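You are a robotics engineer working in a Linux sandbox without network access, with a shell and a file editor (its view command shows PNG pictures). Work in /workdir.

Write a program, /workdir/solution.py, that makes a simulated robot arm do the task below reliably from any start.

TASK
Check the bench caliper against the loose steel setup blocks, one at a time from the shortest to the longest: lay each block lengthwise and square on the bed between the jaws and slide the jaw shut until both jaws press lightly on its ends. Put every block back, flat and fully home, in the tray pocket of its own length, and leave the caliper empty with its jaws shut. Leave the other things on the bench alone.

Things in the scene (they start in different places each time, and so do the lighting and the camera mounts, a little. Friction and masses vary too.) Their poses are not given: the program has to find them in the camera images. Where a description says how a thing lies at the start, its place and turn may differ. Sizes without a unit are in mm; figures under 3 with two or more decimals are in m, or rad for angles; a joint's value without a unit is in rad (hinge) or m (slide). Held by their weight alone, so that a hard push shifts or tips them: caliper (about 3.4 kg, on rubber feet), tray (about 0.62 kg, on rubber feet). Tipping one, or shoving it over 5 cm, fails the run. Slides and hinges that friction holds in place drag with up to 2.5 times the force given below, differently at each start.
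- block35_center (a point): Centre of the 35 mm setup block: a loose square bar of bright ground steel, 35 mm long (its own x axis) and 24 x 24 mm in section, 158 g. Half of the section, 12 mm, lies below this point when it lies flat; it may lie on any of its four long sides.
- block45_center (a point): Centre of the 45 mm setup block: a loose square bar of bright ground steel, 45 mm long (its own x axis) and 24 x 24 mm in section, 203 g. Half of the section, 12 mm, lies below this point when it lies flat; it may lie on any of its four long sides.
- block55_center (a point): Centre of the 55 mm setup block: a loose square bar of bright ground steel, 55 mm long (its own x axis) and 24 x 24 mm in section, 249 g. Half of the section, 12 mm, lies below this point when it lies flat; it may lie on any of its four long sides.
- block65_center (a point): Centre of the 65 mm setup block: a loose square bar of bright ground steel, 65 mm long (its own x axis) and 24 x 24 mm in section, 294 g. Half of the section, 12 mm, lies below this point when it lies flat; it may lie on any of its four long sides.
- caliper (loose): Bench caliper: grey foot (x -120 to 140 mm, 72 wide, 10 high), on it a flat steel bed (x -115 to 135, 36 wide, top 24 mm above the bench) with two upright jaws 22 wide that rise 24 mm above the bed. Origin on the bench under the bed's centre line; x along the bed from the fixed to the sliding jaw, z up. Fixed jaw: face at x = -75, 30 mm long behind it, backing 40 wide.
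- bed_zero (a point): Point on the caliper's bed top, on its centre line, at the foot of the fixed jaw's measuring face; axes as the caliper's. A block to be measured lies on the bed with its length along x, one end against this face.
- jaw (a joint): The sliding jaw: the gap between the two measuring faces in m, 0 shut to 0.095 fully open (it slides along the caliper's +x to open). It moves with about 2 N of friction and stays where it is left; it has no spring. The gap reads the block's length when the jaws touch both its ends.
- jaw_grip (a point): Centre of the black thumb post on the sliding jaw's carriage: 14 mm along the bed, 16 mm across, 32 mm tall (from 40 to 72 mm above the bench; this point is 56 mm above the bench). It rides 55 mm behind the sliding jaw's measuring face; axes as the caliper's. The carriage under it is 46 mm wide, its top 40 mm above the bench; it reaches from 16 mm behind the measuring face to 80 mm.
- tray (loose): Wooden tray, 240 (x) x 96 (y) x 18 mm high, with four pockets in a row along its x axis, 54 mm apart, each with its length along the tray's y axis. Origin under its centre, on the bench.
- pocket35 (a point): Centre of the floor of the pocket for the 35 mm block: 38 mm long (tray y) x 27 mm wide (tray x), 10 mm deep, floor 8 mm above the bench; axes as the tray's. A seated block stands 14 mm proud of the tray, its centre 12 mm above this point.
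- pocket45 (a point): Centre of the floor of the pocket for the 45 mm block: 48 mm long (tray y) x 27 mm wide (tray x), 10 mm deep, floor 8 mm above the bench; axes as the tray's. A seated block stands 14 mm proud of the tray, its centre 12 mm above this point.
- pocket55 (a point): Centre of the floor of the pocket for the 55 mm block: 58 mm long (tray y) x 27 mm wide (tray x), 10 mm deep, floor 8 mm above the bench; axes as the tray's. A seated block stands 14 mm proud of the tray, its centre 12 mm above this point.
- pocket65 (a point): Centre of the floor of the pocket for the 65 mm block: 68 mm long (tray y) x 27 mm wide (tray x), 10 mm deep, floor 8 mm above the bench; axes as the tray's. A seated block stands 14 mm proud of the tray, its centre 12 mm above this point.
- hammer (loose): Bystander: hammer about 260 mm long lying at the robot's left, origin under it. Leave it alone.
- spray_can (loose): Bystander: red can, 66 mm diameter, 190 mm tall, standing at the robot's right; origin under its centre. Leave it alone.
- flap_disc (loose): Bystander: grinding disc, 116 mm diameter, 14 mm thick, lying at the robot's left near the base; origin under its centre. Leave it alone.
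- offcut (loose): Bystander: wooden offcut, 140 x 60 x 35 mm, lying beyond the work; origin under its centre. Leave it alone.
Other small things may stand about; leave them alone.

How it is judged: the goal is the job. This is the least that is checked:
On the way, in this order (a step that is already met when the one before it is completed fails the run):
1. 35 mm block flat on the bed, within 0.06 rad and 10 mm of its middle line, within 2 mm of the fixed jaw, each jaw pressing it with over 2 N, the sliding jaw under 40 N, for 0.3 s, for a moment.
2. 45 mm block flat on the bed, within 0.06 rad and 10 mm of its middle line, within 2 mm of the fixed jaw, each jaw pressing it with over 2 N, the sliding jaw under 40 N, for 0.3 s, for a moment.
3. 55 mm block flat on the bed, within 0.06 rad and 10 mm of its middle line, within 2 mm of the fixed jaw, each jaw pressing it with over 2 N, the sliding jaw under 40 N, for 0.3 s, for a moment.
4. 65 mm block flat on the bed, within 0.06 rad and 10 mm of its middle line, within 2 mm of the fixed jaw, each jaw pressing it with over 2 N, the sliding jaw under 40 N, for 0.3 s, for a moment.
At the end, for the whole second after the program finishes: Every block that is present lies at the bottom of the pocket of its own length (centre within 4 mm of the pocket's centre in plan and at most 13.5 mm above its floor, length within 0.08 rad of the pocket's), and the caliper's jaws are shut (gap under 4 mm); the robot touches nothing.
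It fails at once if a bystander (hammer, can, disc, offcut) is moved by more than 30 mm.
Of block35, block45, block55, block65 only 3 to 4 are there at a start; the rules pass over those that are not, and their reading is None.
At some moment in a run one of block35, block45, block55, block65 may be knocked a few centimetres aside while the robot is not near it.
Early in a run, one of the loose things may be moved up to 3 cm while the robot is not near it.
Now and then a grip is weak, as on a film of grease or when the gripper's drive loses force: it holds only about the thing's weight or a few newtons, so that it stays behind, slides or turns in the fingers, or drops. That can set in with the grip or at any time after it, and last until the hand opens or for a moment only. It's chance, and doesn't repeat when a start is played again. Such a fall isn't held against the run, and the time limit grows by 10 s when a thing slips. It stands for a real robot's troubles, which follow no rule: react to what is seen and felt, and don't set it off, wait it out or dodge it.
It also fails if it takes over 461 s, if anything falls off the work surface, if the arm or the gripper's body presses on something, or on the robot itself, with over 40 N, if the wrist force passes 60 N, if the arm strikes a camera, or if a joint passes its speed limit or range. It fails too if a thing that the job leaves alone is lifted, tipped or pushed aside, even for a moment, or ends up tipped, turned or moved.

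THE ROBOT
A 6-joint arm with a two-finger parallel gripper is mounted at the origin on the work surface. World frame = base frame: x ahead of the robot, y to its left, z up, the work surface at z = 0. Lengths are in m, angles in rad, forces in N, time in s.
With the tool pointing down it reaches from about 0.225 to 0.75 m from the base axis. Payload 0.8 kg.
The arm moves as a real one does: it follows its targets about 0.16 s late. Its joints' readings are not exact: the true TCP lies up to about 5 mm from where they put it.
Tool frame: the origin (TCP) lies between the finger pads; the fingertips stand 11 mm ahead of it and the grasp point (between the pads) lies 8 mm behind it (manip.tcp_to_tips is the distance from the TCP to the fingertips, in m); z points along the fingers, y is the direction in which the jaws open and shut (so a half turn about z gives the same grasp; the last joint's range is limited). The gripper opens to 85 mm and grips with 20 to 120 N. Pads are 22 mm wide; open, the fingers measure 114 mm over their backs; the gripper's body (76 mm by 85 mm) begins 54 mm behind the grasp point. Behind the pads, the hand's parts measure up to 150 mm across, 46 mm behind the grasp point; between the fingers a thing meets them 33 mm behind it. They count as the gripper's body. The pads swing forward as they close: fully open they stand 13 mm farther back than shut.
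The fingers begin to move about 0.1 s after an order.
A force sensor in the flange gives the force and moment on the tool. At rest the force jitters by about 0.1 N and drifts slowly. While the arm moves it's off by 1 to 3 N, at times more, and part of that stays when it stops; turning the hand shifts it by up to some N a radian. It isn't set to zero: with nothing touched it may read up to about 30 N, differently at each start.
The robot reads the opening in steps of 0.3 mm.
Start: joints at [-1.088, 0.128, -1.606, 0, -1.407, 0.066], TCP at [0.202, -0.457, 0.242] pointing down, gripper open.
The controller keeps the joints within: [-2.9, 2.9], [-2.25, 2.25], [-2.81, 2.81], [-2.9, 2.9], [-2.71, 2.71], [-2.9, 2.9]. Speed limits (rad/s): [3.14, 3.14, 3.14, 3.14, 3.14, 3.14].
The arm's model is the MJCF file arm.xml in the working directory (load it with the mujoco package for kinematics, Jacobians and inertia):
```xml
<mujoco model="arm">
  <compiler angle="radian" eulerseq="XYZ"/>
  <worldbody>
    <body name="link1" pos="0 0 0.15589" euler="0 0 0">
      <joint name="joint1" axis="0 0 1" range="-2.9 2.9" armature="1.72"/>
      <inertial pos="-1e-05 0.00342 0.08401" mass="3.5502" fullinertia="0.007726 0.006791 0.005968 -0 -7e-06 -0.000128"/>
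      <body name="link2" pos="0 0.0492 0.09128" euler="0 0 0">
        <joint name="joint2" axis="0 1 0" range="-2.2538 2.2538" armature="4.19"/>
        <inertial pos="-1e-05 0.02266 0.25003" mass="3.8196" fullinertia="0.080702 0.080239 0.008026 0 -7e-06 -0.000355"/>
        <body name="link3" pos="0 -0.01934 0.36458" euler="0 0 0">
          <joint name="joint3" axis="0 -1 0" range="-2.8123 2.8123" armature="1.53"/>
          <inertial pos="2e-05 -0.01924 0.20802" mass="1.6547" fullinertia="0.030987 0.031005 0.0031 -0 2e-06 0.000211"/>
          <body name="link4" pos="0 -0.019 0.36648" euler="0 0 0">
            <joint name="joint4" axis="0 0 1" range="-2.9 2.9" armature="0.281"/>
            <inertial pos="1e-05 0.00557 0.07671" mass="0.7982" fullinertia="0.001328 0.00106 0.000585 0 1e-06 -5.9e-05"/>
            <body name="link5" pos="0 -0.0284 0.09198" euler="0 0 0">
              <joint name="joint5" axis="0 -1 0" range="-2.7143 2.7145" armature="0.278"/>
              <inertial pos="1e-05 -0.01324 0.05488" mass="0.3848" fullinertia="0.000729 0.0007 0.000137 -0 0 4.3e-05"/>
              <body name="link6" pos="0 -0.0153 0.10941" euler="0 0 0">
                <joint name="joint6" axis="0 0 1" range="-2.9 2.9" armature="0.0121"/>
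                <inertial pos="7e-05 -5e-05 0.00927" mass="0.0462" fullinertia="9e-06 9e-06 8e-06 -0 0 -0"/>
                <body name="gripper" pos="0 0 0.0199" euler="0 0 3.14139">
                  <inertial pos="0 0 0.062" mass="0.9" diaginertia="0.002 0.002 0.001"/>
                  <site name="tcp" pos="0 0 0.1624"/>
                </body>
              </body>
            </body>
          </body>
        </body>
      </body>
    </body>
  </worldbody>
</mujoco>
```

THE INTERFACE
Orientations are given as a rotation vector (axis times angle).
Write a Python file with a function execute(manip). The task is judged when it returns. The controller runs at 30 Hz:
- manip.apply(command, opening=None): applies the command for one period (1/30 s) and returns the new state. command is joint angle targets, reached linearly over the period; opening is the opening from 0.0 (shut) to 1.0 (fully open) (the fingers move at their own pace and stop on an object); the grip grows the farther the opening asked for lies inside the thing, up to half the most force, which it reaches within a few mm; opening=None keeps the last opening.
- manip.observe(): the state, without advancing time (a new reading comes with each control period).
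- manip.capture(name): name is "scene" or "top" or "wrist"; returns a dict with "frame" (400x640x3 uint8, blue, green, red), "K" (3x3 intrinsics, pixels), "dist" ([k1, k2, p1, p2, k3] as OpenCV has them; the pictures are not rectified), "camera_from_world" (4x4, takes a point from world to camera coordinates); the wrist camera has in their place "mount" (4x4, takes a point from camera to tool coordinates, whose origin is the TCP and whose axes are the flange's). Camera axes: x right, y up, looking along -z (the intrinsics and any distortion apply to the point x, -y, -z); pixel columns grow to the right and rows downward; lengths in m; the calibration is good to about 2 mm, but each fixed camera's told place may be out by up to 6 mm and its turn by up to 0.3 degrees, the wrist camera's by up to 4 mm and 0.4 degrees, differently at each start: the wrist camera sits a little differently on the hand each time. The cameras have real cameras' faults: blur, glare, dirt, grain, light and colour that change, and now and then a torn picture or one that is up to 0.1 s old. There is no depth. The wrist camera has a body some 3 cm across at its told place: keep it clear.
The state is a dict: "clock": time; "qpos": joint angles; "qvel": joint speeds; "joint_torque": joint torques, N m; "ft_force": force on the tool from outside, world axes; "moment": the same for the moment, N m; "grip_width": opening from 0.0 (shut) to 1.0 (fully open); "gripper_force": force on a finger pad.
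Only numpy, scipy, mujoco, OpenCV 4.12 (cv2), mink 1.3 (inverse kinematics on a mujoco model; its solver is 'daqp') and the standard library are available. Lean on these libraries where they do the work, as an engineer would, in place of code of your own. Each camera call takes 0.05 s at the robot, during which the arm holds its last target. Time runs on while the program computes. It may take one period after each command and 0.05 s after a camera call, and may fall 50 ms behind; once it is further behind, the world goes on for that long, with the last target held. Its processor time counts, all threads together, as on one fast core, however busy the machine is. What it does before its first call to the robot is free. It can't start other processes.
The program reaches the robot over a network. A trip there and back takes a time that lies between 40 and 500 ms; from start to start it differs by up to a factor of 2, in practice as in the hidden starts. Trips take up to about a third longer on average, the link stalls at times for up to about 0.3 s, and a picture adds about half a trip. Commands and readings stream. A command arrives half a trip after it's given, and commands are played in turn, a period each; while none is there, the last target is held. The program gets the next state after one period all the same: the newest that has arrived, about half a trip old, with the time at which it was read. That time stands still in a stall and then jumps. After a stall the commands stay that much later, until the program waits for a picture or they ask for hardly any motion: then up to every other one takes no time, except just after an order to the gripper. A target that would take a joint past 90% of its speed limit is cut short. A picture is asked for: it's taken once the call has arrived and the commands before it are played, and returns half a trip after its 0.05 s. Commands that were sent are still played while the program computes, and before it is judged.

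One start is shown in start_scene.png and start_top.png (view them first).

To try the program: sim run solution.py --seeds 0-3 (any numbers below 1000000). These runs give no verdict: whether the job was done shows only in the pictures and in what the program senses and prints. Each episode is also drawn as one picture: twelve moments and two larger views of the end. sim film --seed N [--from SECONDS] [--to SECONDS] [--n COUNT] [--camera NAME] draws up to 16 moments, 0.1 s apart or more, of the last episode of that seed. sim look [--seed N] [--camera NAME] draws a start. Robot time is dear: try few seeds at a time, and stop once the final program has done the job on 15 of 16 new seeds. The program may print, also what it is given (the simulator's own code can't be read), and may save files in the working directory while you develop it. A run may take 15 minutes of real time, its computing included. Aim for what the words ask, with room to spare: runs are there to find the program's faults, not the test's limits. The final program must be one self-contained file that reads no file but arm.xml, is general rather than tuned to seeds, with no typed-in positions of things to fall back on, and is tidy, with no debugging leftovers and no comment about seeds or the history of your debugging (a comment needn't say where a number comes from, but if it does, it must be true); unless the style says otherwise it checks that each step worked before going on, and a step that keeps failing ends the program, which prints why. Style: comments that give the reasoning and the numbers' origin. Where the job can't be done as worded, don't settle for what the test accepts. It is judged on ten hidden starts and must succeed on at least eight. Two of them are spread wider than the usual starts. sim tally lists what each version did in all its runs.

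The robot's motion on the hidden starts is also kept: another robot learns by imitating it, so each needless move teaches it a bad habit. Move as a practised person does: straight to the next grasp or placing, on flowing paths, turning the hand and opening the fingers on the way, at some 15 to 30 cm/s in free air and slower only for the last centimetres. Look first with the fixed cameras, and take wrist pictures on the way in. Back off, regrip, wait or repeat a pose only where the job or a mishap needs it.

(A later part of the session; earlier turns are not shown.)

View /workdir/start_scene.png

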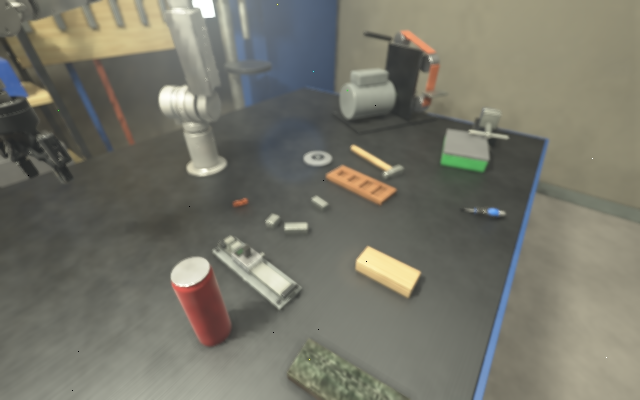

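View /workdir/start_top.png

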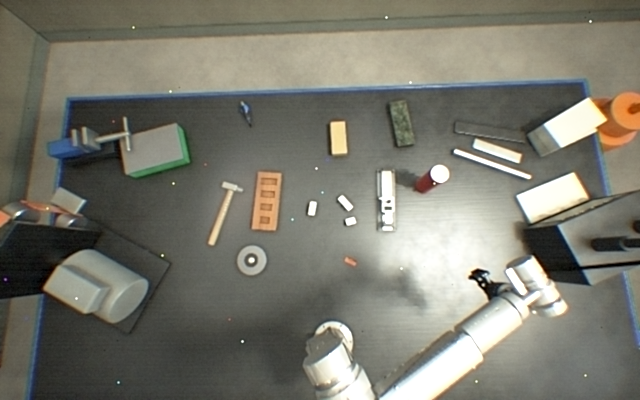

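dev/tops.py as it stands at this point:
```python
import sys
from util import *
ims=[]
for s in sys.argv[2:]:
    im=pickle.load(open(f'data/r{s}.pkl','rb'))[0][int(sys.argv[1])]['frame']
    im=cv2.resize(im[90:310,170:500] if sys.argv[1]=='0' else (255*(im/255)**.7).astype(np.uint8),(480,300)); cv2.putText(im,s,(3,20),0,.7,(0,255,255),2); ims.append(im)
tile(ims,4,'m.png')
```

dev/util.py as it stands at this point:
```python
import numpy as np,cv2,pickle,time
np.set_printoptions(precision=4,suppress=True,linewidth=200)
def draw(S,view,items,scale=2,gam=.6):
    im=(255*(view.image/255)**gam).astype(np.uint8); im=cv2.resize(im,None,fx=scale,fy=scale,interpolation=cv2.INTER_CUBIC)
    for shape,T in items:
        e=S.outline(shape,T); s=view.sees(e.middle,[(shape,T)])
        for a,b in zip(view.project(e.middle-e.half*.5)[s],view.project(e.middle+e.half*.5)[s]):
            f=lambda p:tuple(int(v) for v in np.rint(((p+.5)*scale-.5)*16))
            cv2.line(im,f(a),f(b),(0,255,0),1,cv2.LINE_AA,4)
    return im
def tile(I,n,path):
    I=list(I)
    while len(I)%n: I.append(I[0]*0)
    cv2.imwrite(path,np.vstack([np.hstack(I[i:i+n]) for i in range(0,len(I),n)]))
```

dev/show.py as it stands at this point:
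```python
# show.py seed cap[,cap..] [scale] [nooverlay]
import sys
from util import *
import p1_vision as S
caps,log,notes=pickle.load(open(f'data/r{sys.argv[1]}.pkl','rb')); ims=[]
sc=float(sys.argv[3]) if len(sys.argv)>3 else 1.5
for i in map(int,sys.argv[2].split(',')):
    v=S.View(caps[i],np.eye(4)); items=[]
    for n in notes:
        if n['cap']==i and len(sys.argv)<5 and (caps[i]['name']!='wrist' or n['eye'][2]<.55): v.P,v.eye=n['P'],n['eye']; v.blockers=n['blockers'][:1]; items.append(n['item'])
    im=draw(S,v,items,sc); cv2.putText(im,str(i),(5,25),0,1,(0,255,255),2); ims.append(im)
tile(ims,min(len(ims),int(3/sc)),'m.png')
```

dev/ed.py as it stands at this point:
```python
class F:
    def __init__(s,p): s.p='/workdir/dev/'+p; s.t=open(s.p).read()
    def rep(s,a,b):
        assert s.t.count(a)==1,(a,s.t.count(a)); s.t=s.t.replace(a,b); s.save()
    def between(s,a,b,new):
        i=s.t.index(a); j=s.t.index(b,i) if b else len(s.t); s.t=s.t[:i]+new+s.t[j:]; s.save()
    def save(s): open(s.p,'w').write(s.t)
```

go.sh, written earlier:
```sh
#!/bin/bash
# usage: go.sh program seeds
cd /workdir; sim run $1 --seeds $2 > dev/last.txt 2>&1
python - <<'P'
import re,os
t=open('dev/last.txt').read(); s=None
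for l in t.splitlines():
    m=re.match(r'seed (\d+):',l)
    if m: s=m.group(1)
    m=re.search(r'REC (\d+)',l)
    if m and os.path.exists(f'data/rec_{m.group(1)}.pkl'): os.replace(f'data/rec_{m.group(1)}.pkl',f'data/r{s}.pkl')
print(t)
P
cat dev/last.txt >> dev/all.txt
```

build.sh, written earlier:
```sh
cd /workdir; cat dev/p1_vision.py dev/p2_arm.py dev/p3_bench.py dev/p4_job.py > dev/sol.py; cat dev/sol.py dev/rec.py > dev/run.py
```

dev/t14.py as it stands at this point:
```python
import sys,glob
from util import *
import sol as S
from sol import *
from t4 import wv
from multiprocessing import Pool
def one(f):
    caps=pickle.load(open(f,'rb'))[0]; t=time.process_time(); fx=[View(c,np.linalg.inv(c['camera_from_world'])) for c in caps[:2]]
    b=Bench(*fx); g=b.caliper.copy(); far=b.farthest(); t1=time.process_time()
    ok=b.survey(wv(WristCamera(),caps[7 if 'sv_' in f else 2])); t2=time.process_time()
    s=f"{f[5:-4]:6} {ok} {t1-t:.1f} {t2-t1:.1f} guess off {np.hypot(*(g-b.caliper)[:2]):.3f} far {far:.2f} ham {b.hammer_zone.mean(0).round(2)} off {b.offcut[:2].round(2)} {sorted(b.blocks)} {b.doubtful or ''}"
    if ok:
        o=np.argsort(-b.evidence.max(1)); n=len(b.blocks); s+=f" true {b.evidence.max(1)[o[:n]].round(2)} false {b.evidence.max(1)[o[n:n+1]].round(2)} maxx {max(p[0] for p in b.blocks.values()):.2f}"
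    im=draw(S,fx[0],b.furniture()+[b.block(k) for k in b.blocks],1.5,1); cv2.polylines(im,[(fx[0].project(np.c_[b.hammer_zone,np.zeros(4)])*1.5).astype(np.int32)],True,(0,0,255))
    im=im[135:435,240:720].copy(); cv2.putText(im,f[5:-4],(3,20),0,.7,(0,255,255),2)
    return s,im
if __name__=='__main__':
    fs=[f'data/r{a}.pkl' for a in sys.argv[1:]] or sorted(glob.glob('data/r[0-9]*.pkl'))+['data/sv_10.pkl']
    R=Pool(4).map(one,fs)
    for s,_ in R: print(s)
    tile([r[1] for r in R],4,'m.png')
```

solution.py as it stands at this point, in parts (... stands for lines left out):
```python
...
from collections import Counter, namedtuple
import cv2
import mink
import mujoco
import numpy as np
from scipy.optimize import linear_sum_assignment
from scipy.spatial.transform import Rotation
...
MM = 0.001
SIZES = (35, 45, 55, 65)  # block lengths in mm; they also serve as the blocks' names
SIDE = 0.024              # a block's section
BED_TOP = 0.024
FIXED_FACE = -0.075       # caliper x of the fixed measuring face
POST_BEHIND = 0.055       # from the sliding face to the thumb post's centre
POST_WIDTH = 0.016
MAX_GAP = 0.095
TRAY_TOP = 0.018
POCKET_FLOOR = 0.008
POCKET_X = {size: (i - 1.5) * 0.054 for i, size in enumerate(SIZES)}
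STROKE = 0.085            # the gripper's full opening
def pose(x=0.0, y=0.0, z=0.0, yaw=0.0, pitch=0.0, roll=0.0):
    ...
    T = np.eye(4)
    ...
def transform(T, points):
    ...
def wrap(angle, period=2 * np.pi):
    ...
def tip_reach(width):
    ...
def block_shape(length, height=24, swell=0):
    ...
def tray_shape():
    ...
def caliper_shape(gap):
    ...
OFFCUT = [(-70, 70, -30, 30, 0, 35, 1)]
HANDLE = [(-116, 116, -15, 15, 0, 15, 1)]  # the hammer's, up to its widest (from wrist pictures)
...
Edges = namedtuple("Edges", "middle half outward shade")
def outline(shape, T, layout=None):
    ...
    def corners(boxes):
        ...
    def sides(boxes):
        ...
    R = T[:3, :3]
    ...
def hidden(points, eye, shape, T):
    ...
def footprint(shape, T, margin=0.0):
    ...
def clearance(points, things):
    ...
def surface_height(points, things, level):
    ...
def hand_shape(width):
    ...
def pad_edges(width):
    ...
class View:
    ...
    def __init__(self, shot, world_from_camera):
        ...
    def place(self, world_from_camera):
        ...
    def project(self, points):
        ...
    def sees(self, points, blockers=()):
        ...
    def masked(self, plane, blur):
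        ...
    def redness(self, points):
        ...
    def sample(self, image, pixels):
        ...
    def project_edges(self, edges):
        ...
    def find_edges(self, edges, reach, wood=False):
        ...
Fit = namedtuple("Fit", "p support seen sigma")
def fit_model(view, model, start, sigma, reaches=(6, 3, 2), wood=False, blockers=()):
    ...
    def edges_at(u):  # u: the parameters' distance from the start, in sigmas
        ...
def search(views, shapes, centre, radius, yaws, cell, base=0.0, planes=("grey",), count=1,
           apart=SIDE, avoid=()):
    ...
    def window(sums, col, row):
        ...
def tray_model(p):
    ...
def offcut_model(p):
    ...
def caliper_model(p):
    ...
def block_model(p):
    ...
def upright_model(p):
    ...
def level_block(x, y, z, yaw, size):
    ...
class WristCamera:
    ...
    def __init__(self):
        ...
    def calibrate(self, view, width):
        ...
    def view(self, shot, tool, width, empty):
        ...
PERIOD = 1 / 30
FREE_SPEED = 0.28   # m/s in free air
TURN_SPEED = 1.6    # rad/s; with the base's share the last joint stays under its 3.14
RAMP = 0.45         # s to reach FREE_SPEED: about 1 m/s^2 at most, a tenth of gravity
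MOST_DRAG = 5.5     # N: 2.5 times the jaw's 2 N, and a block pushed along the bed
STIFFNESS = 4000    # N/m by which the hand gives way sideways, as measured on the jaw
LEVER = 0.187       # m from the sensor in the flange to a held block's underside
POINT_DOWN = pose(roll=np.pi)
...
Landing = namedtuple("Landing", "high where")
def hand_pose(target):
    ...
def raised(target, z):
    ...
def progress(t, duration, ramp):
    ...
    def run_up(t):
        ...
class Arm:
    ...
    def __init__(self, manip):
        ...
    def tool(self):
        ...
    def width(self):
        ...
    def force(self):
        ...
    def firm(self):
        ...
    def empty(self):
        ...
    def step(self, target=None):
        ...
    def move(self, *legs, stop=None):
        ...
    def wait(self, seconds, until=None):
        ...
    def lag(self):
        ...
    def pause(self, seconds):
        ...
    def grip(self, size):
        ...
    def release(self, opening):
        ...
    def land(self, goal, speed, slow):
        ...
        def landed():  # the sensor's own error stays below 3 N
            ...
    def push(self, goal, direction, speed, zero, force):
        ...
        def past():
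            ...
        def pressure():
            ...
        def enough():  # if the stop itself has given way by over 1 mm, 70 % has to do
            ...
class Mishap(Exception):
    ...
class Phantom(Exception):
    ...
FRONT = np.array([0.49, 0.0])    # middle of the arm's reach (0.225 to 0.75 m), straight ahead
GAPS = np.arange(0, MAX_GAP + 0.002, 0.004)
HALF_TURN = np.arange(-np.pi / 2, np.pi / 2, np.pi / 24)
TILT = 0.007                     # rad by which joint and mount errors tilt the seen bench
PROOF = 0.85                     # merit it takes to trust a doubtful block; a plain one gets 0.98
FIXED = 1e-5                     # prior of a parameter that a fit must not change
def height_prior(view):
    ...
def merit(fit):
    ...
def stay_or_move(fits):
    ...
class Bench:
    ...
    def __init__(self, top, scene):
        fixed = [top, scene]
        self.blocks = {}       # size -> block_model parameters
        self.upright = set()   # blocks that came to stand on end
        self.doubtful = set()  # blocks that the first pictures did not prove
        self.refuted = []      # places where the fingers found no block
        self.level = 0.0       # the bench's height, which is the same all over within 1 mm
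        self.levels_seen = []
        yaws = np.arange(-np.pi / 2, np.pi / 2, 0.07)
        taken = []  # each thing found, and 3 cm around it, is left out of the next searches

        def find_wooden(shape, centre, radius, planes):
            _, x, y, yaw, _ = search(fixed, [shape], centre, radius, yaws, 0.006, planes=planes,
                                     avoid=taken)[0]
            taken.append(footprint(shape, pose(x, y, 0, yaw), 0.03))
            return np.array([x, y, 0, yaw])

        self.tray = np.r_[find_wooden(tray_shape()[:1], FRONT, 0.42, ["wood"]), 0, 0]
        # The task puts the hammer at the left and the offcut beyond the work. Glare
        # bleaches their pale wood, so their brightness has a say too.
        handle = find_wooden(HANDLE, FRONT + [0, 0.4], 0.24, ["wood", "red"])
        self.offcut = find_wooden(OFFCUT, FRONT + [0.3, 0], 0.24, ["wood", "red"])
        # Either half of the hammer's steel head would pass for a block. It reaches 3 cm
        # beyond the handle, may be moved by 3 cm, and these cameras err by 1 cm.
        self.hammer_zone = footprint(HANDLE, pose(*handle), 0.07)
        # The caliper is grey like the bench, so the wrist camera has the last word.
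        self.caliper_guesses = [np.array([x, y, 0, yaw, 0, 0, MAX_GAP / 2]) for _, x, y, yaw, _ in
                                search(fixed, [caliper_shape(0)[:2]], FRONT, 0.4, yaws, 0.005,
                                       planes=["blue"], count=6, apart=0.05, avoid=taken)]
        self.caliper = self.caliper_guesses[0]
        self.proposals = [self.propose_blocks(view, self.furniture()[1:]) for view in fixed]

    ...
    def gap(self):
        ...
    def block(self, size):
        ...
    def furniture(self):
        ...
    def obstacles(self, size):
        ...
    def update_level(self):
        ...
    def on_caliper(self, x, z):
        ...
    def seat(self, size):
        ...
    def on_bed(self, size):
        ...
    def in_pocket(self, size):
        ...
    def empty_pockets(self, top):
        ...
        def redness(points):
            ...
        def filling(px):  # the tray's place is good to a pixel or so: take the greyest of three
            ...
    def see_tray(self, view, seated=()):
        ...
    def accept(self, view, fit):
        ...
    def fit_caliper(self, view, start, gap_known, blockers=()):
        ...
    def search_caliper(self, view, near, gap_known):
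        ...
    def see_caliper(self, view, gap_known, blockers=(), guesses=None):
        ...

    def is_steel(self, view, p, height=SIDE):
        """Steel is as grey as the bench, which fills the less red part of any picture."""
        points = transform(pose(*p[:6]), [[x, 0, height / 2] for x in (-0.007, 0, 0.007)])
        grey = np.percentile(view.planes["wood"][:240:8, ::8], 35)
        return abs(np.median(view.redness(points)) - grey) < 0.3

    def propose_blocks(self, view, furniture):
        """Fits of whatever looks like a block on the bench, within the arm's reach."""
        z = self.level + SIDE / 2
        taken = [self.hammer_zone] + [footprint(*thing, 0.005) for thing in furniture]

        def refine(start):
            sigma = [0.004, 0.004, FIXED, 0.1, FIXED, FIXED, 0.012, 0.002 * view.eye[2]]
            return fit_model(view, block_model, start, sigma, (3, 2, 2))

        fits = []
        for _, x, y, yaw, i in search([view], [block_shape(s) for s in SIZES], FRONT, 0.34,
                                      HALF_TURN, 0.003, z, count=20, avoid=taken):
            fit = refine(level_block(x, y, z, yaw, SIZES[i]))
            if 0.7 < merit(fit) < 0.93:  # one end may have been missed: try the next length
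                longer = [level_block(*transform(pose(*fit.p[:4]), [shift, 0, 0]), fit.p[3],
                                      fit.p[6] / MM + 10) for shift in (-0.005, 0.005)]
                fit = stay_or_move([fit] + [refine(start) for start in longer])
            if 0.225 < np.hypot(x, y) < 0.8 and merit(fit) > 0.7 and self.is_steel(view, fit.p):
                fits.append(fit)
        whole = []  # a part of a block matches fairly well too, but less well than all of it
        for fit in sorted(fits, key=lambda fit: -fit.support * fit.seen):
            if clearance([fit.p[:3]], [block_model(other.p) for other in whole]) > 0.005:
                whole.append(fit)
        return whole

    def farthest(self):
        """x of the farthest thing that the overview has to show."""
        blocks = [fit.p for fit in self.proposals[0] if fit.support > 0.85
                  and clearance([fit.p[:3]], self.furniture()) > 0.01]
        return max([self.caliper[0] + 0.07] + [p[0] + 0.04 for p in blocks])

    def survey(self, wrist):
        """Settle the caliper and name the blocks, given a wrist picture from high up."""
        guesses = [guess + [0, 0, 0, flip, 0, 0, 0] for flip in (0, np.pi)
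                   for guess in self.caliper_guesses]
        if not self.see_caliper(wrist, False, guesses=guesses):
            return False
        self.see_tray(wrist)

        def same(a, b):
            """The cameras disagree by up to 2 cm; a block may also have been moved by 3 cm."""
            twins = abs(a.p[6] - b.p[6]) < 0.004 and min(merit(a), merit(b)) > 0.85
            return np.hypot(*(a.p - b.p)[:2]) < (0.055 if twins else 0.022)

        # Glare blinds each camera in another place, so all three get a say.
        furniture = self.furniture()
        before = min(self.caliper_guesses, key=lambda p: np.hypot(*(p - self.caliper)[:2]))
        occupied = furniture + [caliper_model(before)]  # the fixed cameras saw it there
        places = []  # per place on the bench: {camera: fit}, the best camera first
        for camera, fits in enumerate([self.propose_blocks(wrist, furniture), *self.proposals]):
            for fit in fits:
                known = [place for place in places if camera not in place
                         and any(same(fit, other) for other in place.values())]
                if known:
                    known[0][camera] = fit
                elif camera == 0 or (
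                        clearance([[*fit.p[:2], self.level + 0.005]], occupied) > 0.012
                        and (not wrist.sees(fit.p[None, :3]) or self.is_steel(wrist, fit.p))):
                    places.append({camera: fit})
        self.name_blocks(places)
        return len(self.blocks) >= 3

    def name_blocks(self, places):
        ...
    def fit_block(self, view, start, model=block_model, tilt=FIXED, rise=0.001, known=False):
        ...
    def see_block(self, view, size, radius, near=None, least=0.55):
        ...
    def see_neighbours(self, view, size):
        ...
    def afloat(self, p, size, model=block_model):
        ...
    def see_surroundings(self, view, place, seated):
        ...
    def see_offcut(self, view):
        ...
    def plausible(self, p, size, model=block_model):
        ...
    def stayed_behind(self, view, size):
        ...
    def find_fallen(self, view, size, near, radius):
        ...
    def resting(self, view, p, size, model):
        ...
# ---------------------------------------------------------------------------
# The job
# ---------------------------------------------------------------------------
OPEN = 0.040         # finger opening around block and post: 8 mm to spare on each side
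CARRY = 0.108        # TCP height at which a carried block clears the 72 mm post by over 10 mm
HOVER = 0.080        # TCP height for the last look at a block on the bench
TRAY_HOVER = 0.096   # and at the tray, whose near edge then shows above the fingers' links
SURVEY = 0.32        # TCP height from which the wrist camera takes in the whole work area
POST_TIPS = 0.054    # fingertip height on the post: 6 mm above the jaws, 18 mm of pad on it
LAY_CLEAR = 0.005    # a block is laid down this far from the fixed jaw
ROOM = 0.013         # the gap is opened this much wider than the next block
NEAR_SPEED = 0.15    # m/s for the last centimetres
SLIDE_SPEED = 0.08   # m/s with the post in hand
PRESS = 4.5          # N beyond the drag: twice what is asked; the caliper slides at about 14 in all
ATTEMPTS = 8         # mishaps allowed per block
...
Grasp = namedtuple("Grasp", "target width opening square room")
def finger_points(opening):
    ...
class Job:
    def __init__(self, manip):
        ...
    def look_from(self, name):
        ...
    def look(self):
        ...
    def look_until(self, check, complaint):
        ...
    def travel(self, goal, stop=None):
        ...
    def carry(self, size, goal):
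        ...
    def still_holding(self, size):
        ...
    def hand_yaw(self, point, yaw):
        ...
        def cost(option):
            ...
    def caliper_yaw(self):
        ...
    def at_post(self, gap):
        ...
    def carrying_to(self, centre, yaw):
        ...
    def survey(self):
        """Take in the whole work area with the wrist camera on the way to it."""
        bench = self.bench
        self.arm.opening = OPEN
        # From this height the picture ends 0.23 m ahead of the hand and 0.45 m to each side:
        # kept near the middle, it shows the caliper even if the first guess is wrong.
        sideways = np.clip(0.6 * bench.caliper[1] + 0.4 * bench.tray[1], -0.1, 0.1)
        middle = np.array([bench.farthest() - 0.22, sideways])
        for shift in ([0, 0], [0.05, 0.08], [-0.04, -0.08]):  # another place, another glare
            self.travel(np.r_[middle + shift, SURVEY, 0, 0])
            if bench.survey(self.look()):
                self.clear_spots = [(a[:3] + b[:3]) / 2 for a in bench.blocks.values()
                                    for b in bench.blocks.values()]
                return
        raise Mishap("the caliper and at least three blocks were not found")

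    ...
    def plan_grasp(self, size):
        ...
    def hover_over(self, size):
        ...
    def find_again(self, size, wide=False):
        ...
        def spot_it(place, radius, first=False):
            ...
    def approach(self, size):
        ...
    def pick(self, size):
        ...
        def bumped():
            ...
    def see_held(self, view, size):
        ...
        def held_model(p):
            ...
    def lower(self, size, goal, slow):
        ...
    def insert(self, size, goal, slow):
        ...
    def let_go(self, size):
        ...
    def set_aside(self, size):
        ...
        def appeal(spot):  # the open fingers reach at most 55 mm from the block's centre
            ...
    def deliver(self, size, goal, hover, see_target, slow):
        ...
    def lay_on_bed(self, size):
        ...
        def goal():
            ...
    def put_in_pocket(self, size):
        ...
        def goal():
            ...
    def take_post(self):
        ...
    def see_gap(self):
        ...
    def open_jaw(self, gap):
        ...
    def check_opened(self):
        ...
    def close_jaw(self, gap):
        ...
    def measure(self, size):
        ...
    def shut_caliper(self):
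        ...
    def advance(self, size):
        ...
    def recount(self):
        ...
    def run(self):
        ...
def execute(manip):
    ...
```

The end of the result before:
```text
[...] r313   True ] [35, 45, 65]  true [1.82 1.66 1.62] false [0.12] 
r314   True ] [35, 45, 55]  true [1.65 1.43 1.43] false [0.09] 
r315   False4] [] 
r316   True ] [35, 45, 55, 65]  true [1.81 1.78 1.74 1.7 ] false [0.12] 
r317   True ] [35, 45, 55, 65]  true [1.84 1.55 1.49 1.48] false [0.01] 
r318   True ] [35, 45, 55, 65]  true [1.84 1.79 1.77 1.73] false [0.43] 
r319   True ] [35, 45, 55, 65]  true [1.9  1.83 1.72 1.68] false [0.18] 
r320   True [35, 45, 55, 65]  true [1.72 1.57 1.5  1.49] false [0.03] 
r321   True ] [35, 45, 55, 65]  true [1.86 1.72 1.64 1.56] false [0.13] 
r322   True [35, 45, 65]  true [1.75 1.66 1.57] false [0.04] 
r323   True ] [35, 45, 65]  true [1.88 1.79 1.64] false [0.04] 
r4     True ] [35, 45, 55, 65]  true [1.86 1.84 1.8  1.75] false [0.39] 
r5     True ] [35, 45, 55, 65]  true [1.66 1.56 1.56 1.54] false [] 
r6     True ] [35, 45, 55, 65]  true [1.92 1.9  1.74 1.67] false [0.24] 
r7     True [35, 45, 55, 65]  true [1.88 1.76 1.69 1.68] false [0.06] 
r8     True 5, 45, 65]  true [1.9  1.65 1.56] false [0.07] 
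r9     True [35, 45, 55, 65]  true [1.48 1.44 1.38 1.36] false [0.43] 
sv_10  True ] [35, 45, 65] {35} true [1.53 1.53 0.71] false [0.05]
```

```bash
cd /workdir && dev/go.sh dev/look.py 315,330-348 | grep -c REC; grep -c 'Giving\|Traceback' dev/last.txt; python dev/t14.py 315 $(seq 330 348) | cut -c1-12,20-45,78-; cp m.png m0.png; python dev/tops.py 2 315 $(seq 330 348)
```

View /workdir/m0.png

```text
20
0
r315   True  guess off 0.020 far 0.70 ] [45, 55, 65]  true [1.82 1.71 1.69] false [0.03] maxx 0.67
r330   True  guess off 0.013 far 0.68 ] [35, 55, 65]  true [1.83 1.8  1.73] false [0.04] maxx 0.57
r331   True  guess off 0.012 far 0.65 ] [35, 45, 55, 65]  true [1.84 1.48 1.47 1.45] false [0.11] maxx 0.62
r332   True  guess off 0.018 far 0.75 [35, 55, 65]  true [1.82 1.81 1.59] false [0.05] maxx 0.72
r333   True  guess off 0.012 far 0.72 [35, 45, 55]  true [1.79 1.77 1.59] false [0.16] maxx 0.63
r334   True  guess off 0.008 far 0.74 [35, 55, 65]  true [1.8  1.74 1.72] false [0.08] maxx 0.70
r335   True  guess off 0.009 far 0.69 ] [35, 45, 55, 65]  true [1.61 1.54 1.52 1.46] false [0.03] maxx 0.65
r336   True  guess off 0.019 far 0.67 [35, 45, 55, 65]  true [1.79 1.78 1.77 1.64] false [0.07] maxx 0.64
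r337   True  guess off 0.009 far 0.73 ] [35, 45, 55, 65]  true [1.5  1.5  1.45 1.35] false [0.05] maxx 0.69
r338   True  guess off 0.009 far 0.75 ] [35, 45, 55, 65]  true [1.75 1.74 1.72 1.44] false [0.11] maxx 0.71
r339   True  guess off 0.007 far 0.74 ] [45, 55, 65]  true [1.81 1.81 1.68] false [0.37] maxx 0.71
r340   True  guess off 0.016 far 0.65 [35, 45, 55]  true [1.82 1.62 1.56] false [0.22] maxx 0.62
r341   True  guess off 0.028 far 0.73 ] [35, 45, 55, 65]  true [1.76 1.75 1.69 1.58] false [0.11] maxx 0.70
r342   True  guess off 0.011 far 0.74 [45, 55, 65]  true [1.86 1.85 1.84] false [0.25] maxx 0.71
r343   True  guess off 0.020 far 0.58 ] [45, 55, 65]  true [1.71 1.71 1.7 ] false [0.38] maxx 0.53
r344   True  guess off 0.011 far 0.72 ] [35, 45, 65]  true [1.8  1.73 1.55] false [0.05] maxx 0.69
r345   False6 guess off 0.009 far 0.658] [35, 45] 
r346   True  guess off 0.017 far 0.73 ] [35, 45, 55]  true [1.54 1.52 1.48] false [0.02] maxx 0.70
r347   True  guess off 0.019 far 0.71 ] [35, 45, 55, 65]  true [1.8  1.71 1.7  1.68] false [] maxx 0.69
r348   True  guess off 0.015 far 0.71 ] [35, 45, 55, 65]  true [1.8  1.63 1.58 1.57] false [0.15] maxx 0.68
```

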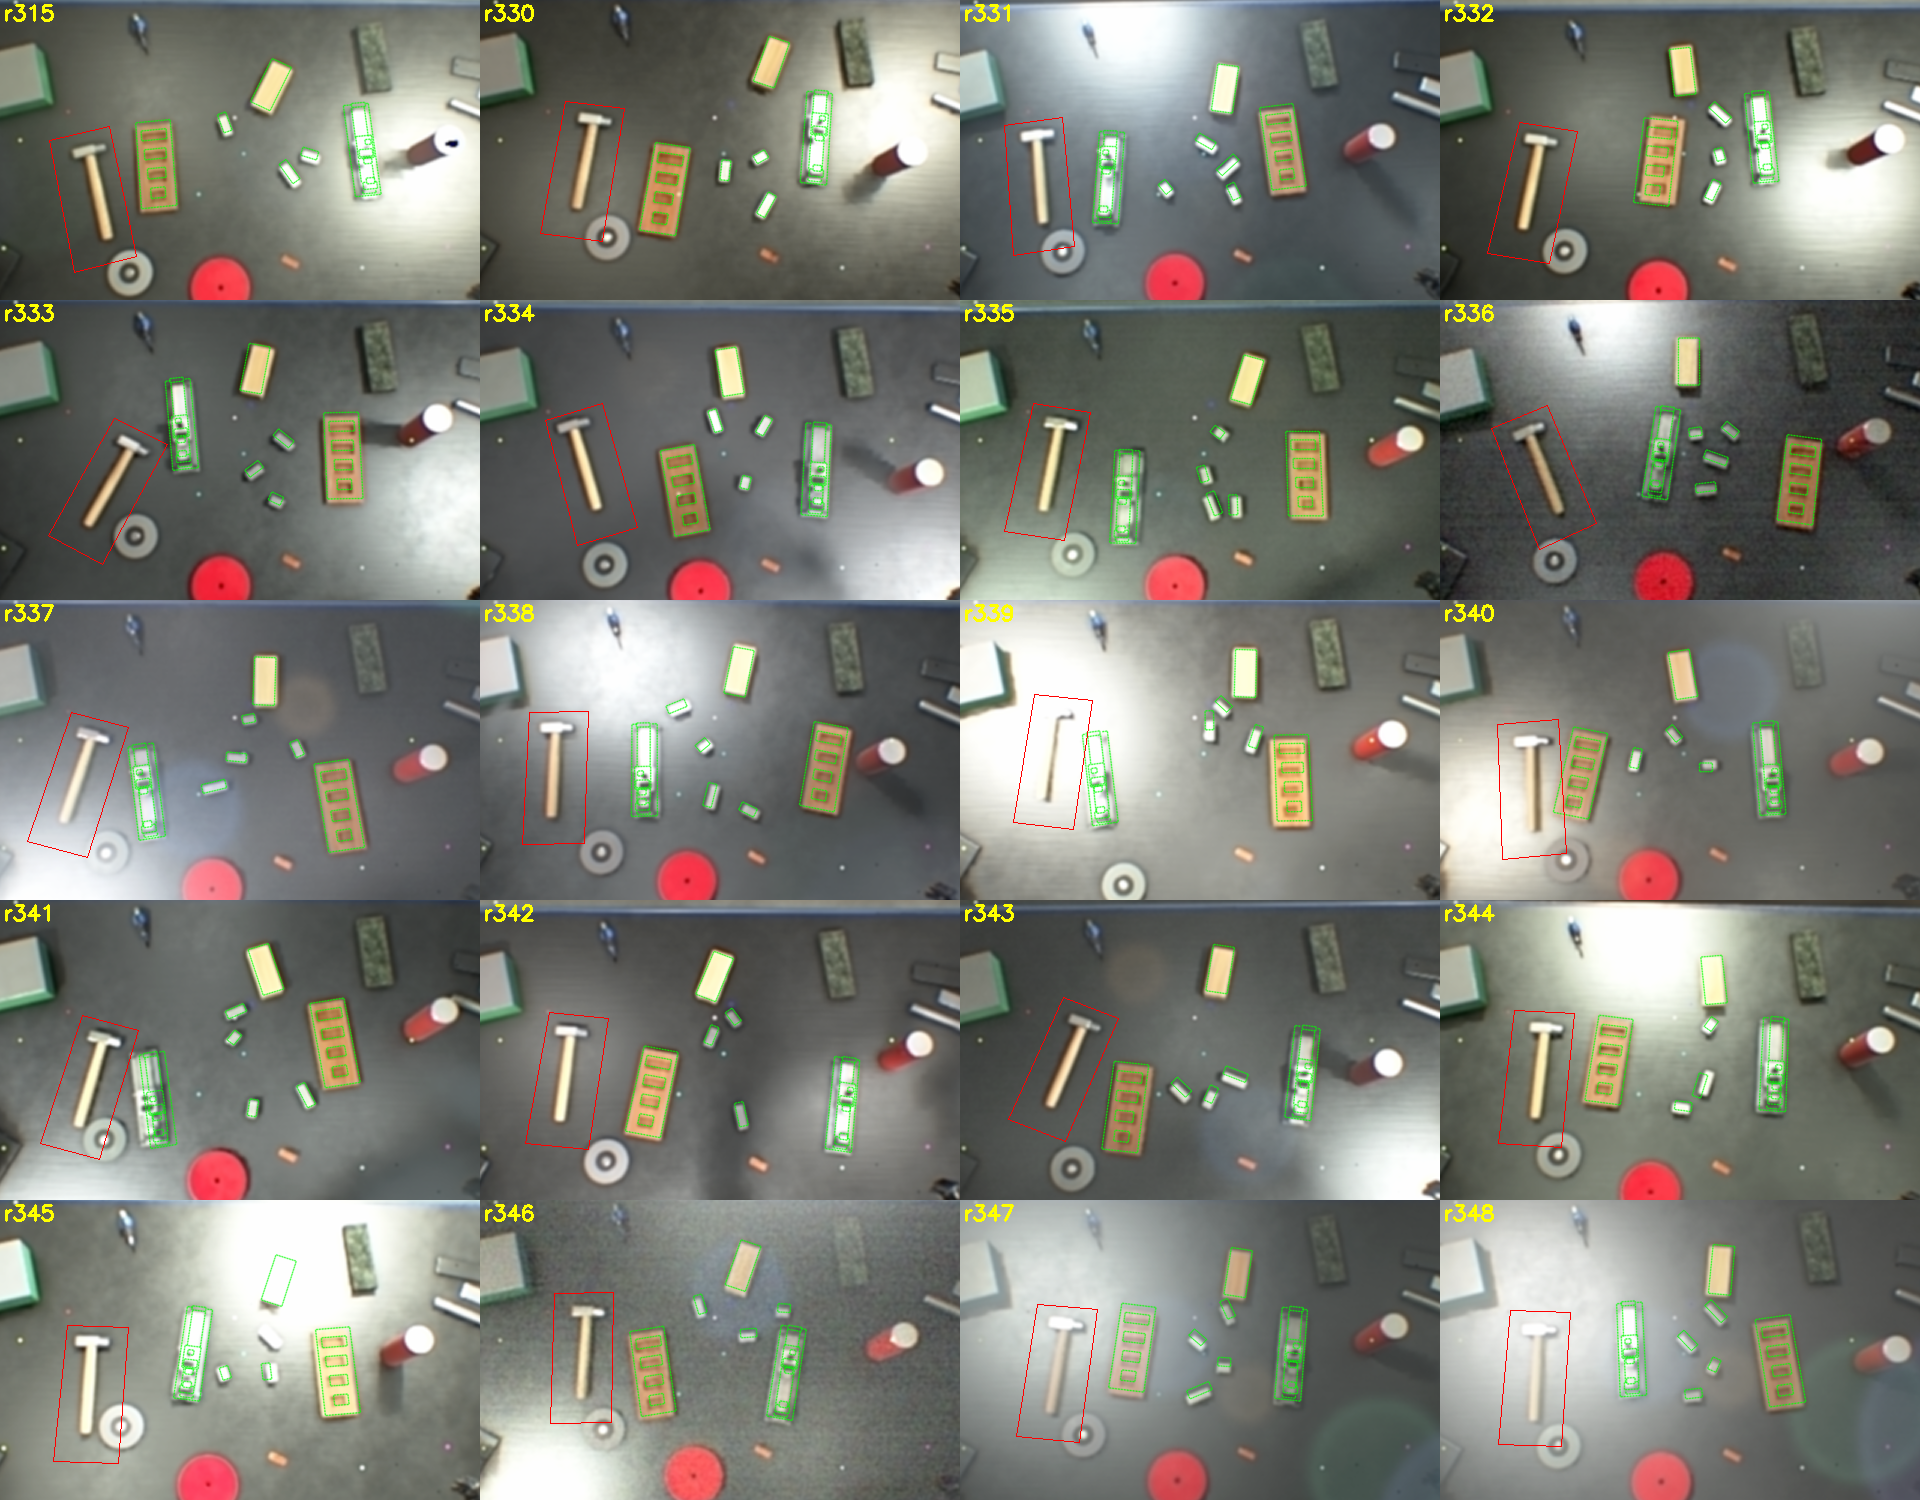

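```bash
cd /workdir && cat > dev/t15.py <<'P'
from util import *
from sol import *
caps=pickle.load(open('data/r345.pkl','rb'))[0]; fx=[View(c,np.linalg.inv(c['camera_from_world'])) for c in caps[:2]]
b=Bench(*fx)
for k,ps in enumerate(b.proposals):
    for f in ps: print(k,f.p[[0,1,6]],round(f.support,2),round(f.seen,2))
for r in (345,330,331,332):
  c=pickle.load(open(f'data/r{r}.pkl','rb'))[0][2]
  for h in (.32,.36,.38):
    v=View(c,hand_pose([0,0,h,0,0])@c['mount']); v.blockers.append((hand_shape(.04),hand_pose([0,0,h,0,0])))
    xs=np.arange(-.3,.4,.002); lim=[xs[v.sees(np.c_[xs,xs*0+y,xs*0+.024])][[0,-1]] for y in np.arange(-.2,.21,.02)]
    ys=np.arange(-.7,.7,.005); print(r,h,'near',np.max(lim,0)[0].round(3),'far',np.min(lim,0)[1].round(3),ys[v.sees(np.c_[ys*0+.05,ys,ys*0+.024])][[0,-1]])
P
python dev/t15.py; python dev/show.py 345 0,1,2,3 1.2
```

View /workdir/m.png

```text
0 [0.531  0.0699 0.0366] 0.95 1.0
0 [ 0.5344 -0.063   0.0471] 0.92 1.0
0 [0.3888 0.3386 0.0249] 0.9 1.0
0 [0.4696 0.1463 0.0353] 0.82 0.94
0 [0.5015 0.1812 0.0487] 0.85 0.89
0 [0.4706 0.1907 0.035 ] 0.7 1.0
0 [0.5411 0.175  0.0436] 0.73 0.94
0 [0.4975 0.1416 0.0559] 0.76 0.89
0 [0.5867 0.1795 0.0495] 0.84 0.78
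0 [ 0.4383 -0.2075  0.0436] 0.9 0.72
0 [0.5544 0.1377 0.0358] 0.94 0.56
0 [0.5723 0.1563 0.0698] 0.88 0.54
1 [ 0.529  -0.059   0.0458] 0.96 1.0
1 [0.5261 0.0747 0.0356] 0.91 1.0
1 [0.4691 0.2093 0.0298] 0.89 1.0
1 [0.6517 0.1106 0.0921] 0.88 1.0
1 [0.4951 0.1301 0.0717] 0.81 1.0
1 [0.5391 0.1699 0.0379] 0.84 0.9
1 [ 0.6315 -0.0588  0.0647] 0.75 1.0
1 [0.577  0.1853 0.0552] 0.72 0.95
345 0.32 near -0.11 far 0.226 [-0.51   0.465]
345 0.36 near -0.128 far 0.24 [-0.555  0.51 ]
345 0.38 near -0.136 far 0.246 [-0.575  0.535]
330 0.32 near -0.11 far 0.226 [-0.51   0.465]
330 0.36 near -0.128 far 0.24 [-0.555  0.51 ]
330 0.38 near -0.136 far 0.246 [-0.575  0.535]
331 0.32 near -0.11 far 0.226 [-0.51   0.465]
331 0.36 near -0.128 far 0.24 [-0.555  0.51 ]
331 0.38 near -0.136 far 0.246 [-0.575  0.535]
332 0.32 near -0.11 far 0.226 [-0.51   0.465]
332 0.36 near -0.128 far 0.24 [-0.555  0.51 ]
332 0.38 near -0.136 far 0.246 [-0.575  0.535]
```

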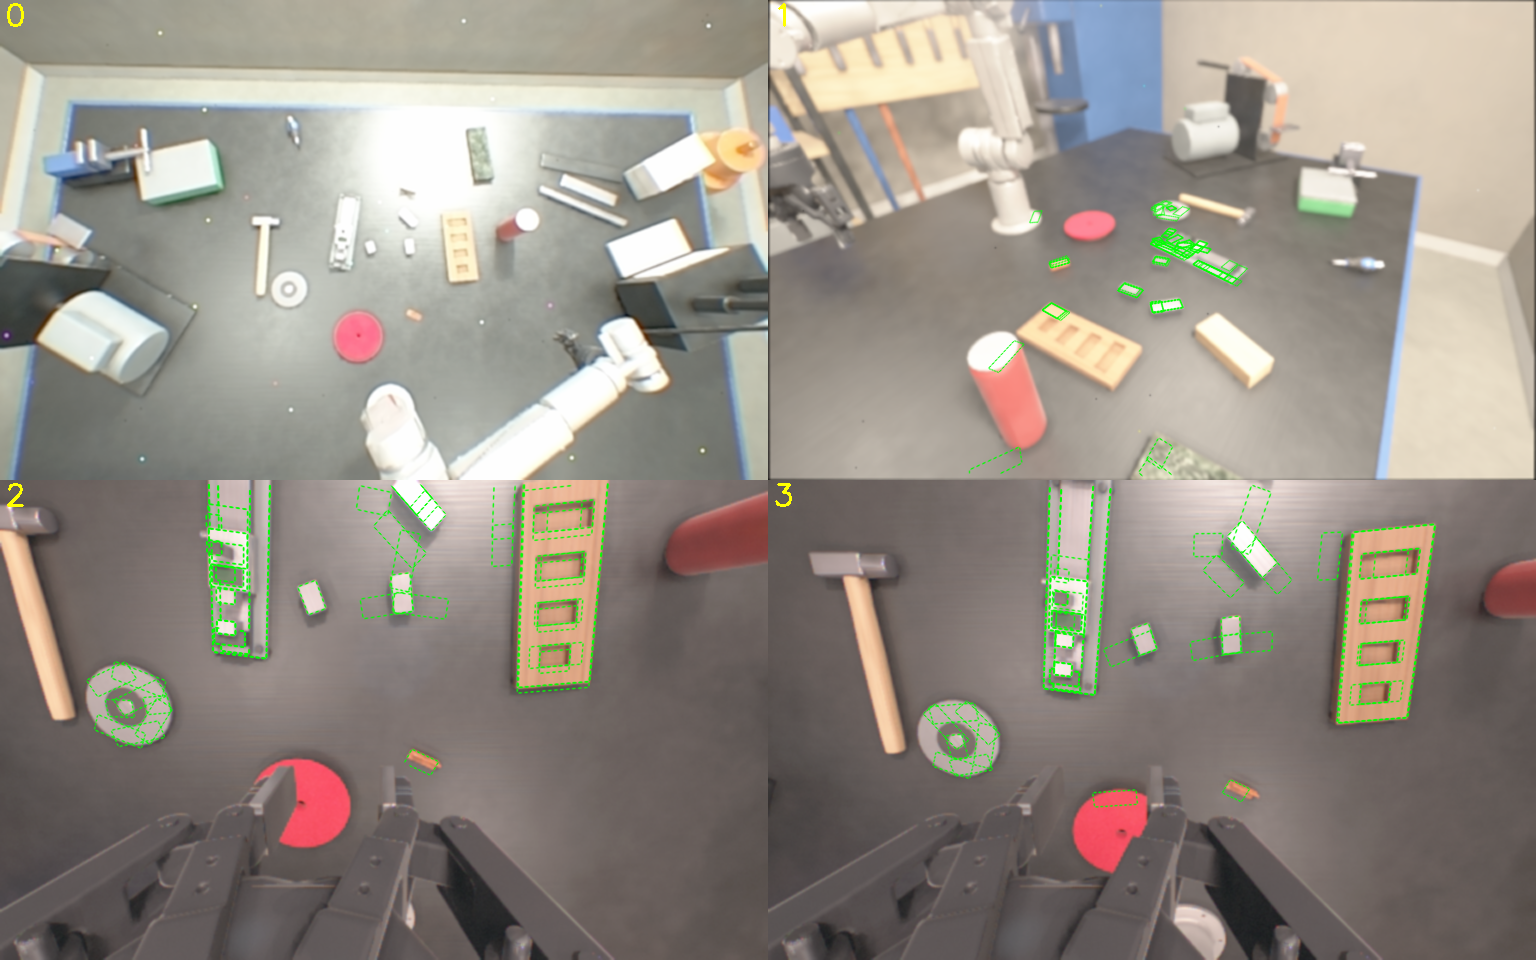

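```bash
cd /workdir/dev && python - <<'P'
from ed import F
f=F('p3_bench.py')
a=f.t.index('    def farthest'); b=f.t.index('    def survey(self, wrist)')
f.t=f.t[:a]+f.t[b:]; f.save()
f.rep('self.propose_blocks(view, self.furniture()[1:]) for','self.propose_blocks(view) for')
f.rep('def propose_blocks(self, view, furniture):','def propose_blocks(self, view):')
f.rep('[footprint(*thing, 0.005) for thing in furniture]','[footprint(*thing, 0.005) for thing in self.furniture()]')
f.rep('self.propose_blocks(wrist, furniture)','self.propose_blocks(wrist)')
f.rep('''        furniture = self.furniture()
        before =''','''        before =''')
f.rep('occupied = furniture + [','occupied = self.furniture() + [')
f=F('p4_job.py')
f.rep('SURVEY = 0.32 ','SURVEY = 0.36 ')
f.rep('''        # From this height the picture ends 0.23 m ahead of the hand and 0.45 m to each side:
        # kept near the middle, it shows the caliper even if the first guess is wrong.
''','''        # From this height the picture ends 0.24 m ahead of the hand, here just past the arm's
        # reach, and 0.5 m to each side: it shows the caliper even if the first guess is wrong.
''')
f.rep('np.array([bench.farthest() - 0.22, sideways])','np.array([0.76 - 0.24, sideways])')
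P
cd ..; sh dev/build.sh; awk 'length>100' solution.py; python -m pyflakes solution.py; sed -i 's/far=b.farthest()/far=0/' dev/t14.py; python dev/t14.py | sed 's/guess off \([0-9.]*\).*off \[[^]]*\]/\1/;s/maxx.*//' | awk '{print}' | cut -c1-110
python - <<'P'
from solution import *
class D:
    def observe(s): return dict(qpos=np.array([-1.088,.128,-1.606,0,-1.407,.066]),gripper_force=0)
    def apply(s,q,o): return dict(qpos=q,gripper_force=0)
for g in ([.672,0,.36,0,0],[.57,.18,.36,0,0],[.27,0,.36,1.5,0]):
    a=Arm(D()); a.move((np.array(g),.28)); print(g,round(a.lag(),5),a.commanded.q.round(2))
P
```

```text
r0     True 1.5 0.6 0.011 [35, 45, 55, 65]  true [1.59 1.54 1.51 1.13] false [0.03] 
r1     True 1.5 0.7 0.016 [35, 45, 65]  true [1.63 1.57 1.49] false [0.07] 
r100   True 1.6 0.5 0.012 [35, 45, 55, 65]  true [1.8  1.7  1.69 1.57] false [0.02] 
r101   True 1.5 0.4 0.006 [35, 55, 65]  true [1.69 1.65 1.6 ] false [0.17] 
r109   True 1.2 0.5 0.015 [35, 45, 55, 65]  true [1.87 1.81 1.75 1.71] false [0.06] 
r11    True 1.4 0.6 0.011 [35, 45, 55, 65]  true [1.74 1.65 1.38 1.22] false [0.01] 
r12    True 1.5 0.6 0.009 [35, 45, 55, 65]  true [1.8  1.8  1.74 1.64] false [0.07] 
r2     True 1.6 0.5 0.015 [35, 45, 65]  true [1.83 1.8  1.79] false [0.04] 
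r20    True 1.5 0.5 0.012 [35, 45, 65]  true [1.92 1.78 1.77] false [0.16] 
r21    True 1.3 0.5 0.013 [35, 55, 65]  true [1.78 1.71 1.69] false [0.17] 
r3     True 1.7 0.7 0.007 [35, 45, 55, 65]  true [1.91 1.89 1.82 1.67] false [0.19] 
r300   True 1.2 0.5 0.014 [35, 45, 55, 65]  true [1.81 1.8  1.75 1.74] false [0.27] 
r301   True 1.6 0.6 0.013 [35, 45, 55, 65]  true [1.89 1.87 1.76 1.76] false [0.08] 
r302   True 1.4 0.5 0.009 [35, 45, 55, 65]  true [1.84 1.83 1.81 1.61] false [0.03] 
r303   True 1.4 0.5 0.005 [35, 45, 55, 65]  true [1.85 1.77 1.73 1.59] false [0.23] 
r304   True 1.2 0.4 0.015 [35, 45, 55]  true [1.87 1.84 1.66] false [0.12] 
r305   True 1.6 0.7 0.016 [35, 45, 55, 65]  true [1.81 1.8  1.68 1.66] false [0.05] 
r306   True 1.4 0.5 0.017 [35, 55, 65]  true [1.77 1.62 1.58] false [0.1] 
r307   True 1.3 0.5 0.014 [35, 45, 55]  true [1.76 1.75 1.72] false [0.07] 
r308   True 1.3 0.5 0.013 [35, 45, 55, 65] {65} true [1.88 1.85 1.79 0.78] false [0.05] 
r309   True 1.4 0.5 0.004 [35, 45, 55, 65]  true [1.89 1.8  1.73 1.58] false [0.16] 
r310   True 1.7 0.6 0.010 [35, 45, 65]  true [1.73 1.72 1.7 ] false [0.06] 
r311   True 1.6 0.5 0.009 [35, 45, 55, 65]  true [1.82 1.76 1.57 1.51] false [0.04] 
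r312   True 1.6 0.6 0.025 [35, 45, 55]  true [1.93 1.83 1.77] false [0.39] 
r313   True 1.3 0.6 0.011 [35, 45, 65]  true [1.82 1.66 1.62] false [0.21] 
r314   True 1.7 0.5 0.021 [35, 45, 55]  true [1.65 1.43 1.43] false [0.09] 
r315   True 1.5 0.6 0.020 [45, 55, 65]  true [1.82 1.71 1.69] false [0.03] 
r316   True 1.6 0.5 0.017 [35, 45, 55, 65]  true [1.81 1.78 1.74 1.7 ] false [0.12] 
r317   True 1.6 0.5 0.025 [35, 45, 55, 65]  true [1.84 1.55 1.49 1.48] false [0.01] 
r318   True 1.4 0.6 0.018 [35, 45, 55, 65]  true [1.84 1.79 1.77 1.73] false [0.43] 
r319   True 1.5 0.6 0.012 [35, 45, 55, 65]  true [1.9  1.83 1.72 1.68] false [0.18] 
r320   True 1.5 0.5 0.008 [35, 45, 55, 65]  true [1.72 1.57 1.5  1.49] false [0.03] 
r321   True 1.3 0.5 0.017 [35, 45, 55, 65]  true [1.86 1.72 1.64 1.56] false [0.11] 
r322   True 1.6 0.7 0.010 [35, 45, 65]  true [1.75 1.66 1.57] false [0.04] 
r323   True 1.6 0.5 0.012 [35, 45, 65]  true [1.88 1.79 1.64] false [0.04] 
r330   True 1.3 1.3 0.013 [35, 55, 65]  true [1.83 1.8  1.73] false [0.04] 
r331   True 1.7 0.6 0.012 [35, 45, 55, 65]  true [1.84 1.48 1.47 1.45] false [0.11] 
r332   True 1.6 0.6 0.018 [35, 55, 65]  true [1.82 1.81 1.59] false [0.05] 
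r333   True 1.7 1.7 0.012 [35, 45, 55]  true [1.79 1.77 1.59] false [0.16] 
r334   True 1.4 0.5 0.008 [35, 55, 65]  true [1.8  1.74 1.72] false [0.08] 
r335   True 1.5 0.6 0.009 [35, 45, 55, 65]  true [1.61 1.54 1.52 1.46] false [0.03] 
r336   True 1.7 0.5 0.019 [35, 45, 55, 65]  true [1.79 1.78 1.77 1.64] false [0.07] 
r337   True 1.5 0.6 0.009 [35, 45, 55, 65]  true [1.5  1.5  1.45 1.35] false [0.05] 
r338   True 1.5 0.5 0.009 [35, 45, 55, 65]  true [1.75 1.74 1.72 1.44] false [0.11] 
r339   True 1.3 0.5 0.007 [45, 55, 65]  true [1.81 1.81 1.68] false [0.37] 
r340   True 1.3 0.4 0.016 [35, 45, 55]  true [1.82 1.62 1.56] false [0.22] 
r341   True 1.3 0.5 0.028 [35, 45, 55, 65]  true [1.76 1.75 1.69 1.58] false [0.11] 
r342   True 1.4 0.4 0.011 [45, 55, 65]  true [1.86 1.85 1.84] false [0.25] 
r343   True 1.5 0.6 0.020 [45, 55, 65]  true [1.71 1.71 1.7 ] false [0.38] 
r344   True 1.6 0.6 0.011 [35, 45, 65]  true [1.8  1.73 1.55] false [0.05] 
r345   False 1.5 0.5 0.009 [35, 45] 
r346   True 1.2 0.5 0.017 [35, 45, 55]  true [1.54 1.52 1.51] false [0.02] 
r347   True 1.3 0.4 0.019 [35, 45, 55, 65]  true [1.8  1.71 1.7  1.68] false [] 
r348   True 1.3 0.5 0.015 [35, 45, 55, 65]  true [1.8  1.63 1.58 1.57] false [0.15] 
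r4     True 1.5 0.6 0.020 [35, 45, 55, 65]  true [1.86 1.84 1.8  1.75] false [0.39] 
r5     True 1.4 0.4 0.009 [35, 45, 55, 65]  true [1.66 1.56 1.56 1.54] false [0.] 
r6     True 1.8 0.8 0.012 [35, 45, 55, 65]  true [1.92 1.9  1.74 1.67] false [0.24] 
r7     True 1.6 0.5 0.017 [35, 45, 55, 65]  true [1.88 1.76 1.69 1.68] false [0.14] 
r8     True 1.3 0.4 0.009 [35, 45, 65]  true [1.9  1.65 1.56] false [0.07] 
r9     True 1.3 0.4 0.005 [35, 45, 55, 65]  true [1.48 1.44 1.38 1.36] false [0.43] 
sv_10  True 1.2 1.2 0.020 [35, 45, 65] {35} true [1.54 1.53 0.71] false [0.05] 
[0.672, 0, 0.36, 0, 0] 0.0 [ 0.05  0.68 -0.63 -0.   -1.84  0.05]
[0.57, 0.18, 0.36, 0, 0] 0.0 [ 0.36  0.41 -1.01 -0.   -1.72  0.36]
[0.27, 0, 0.36, 1.5, 0] 0.0 [ 0.12 -0.52 -1.9   0.   -1.77 -1.38]
```

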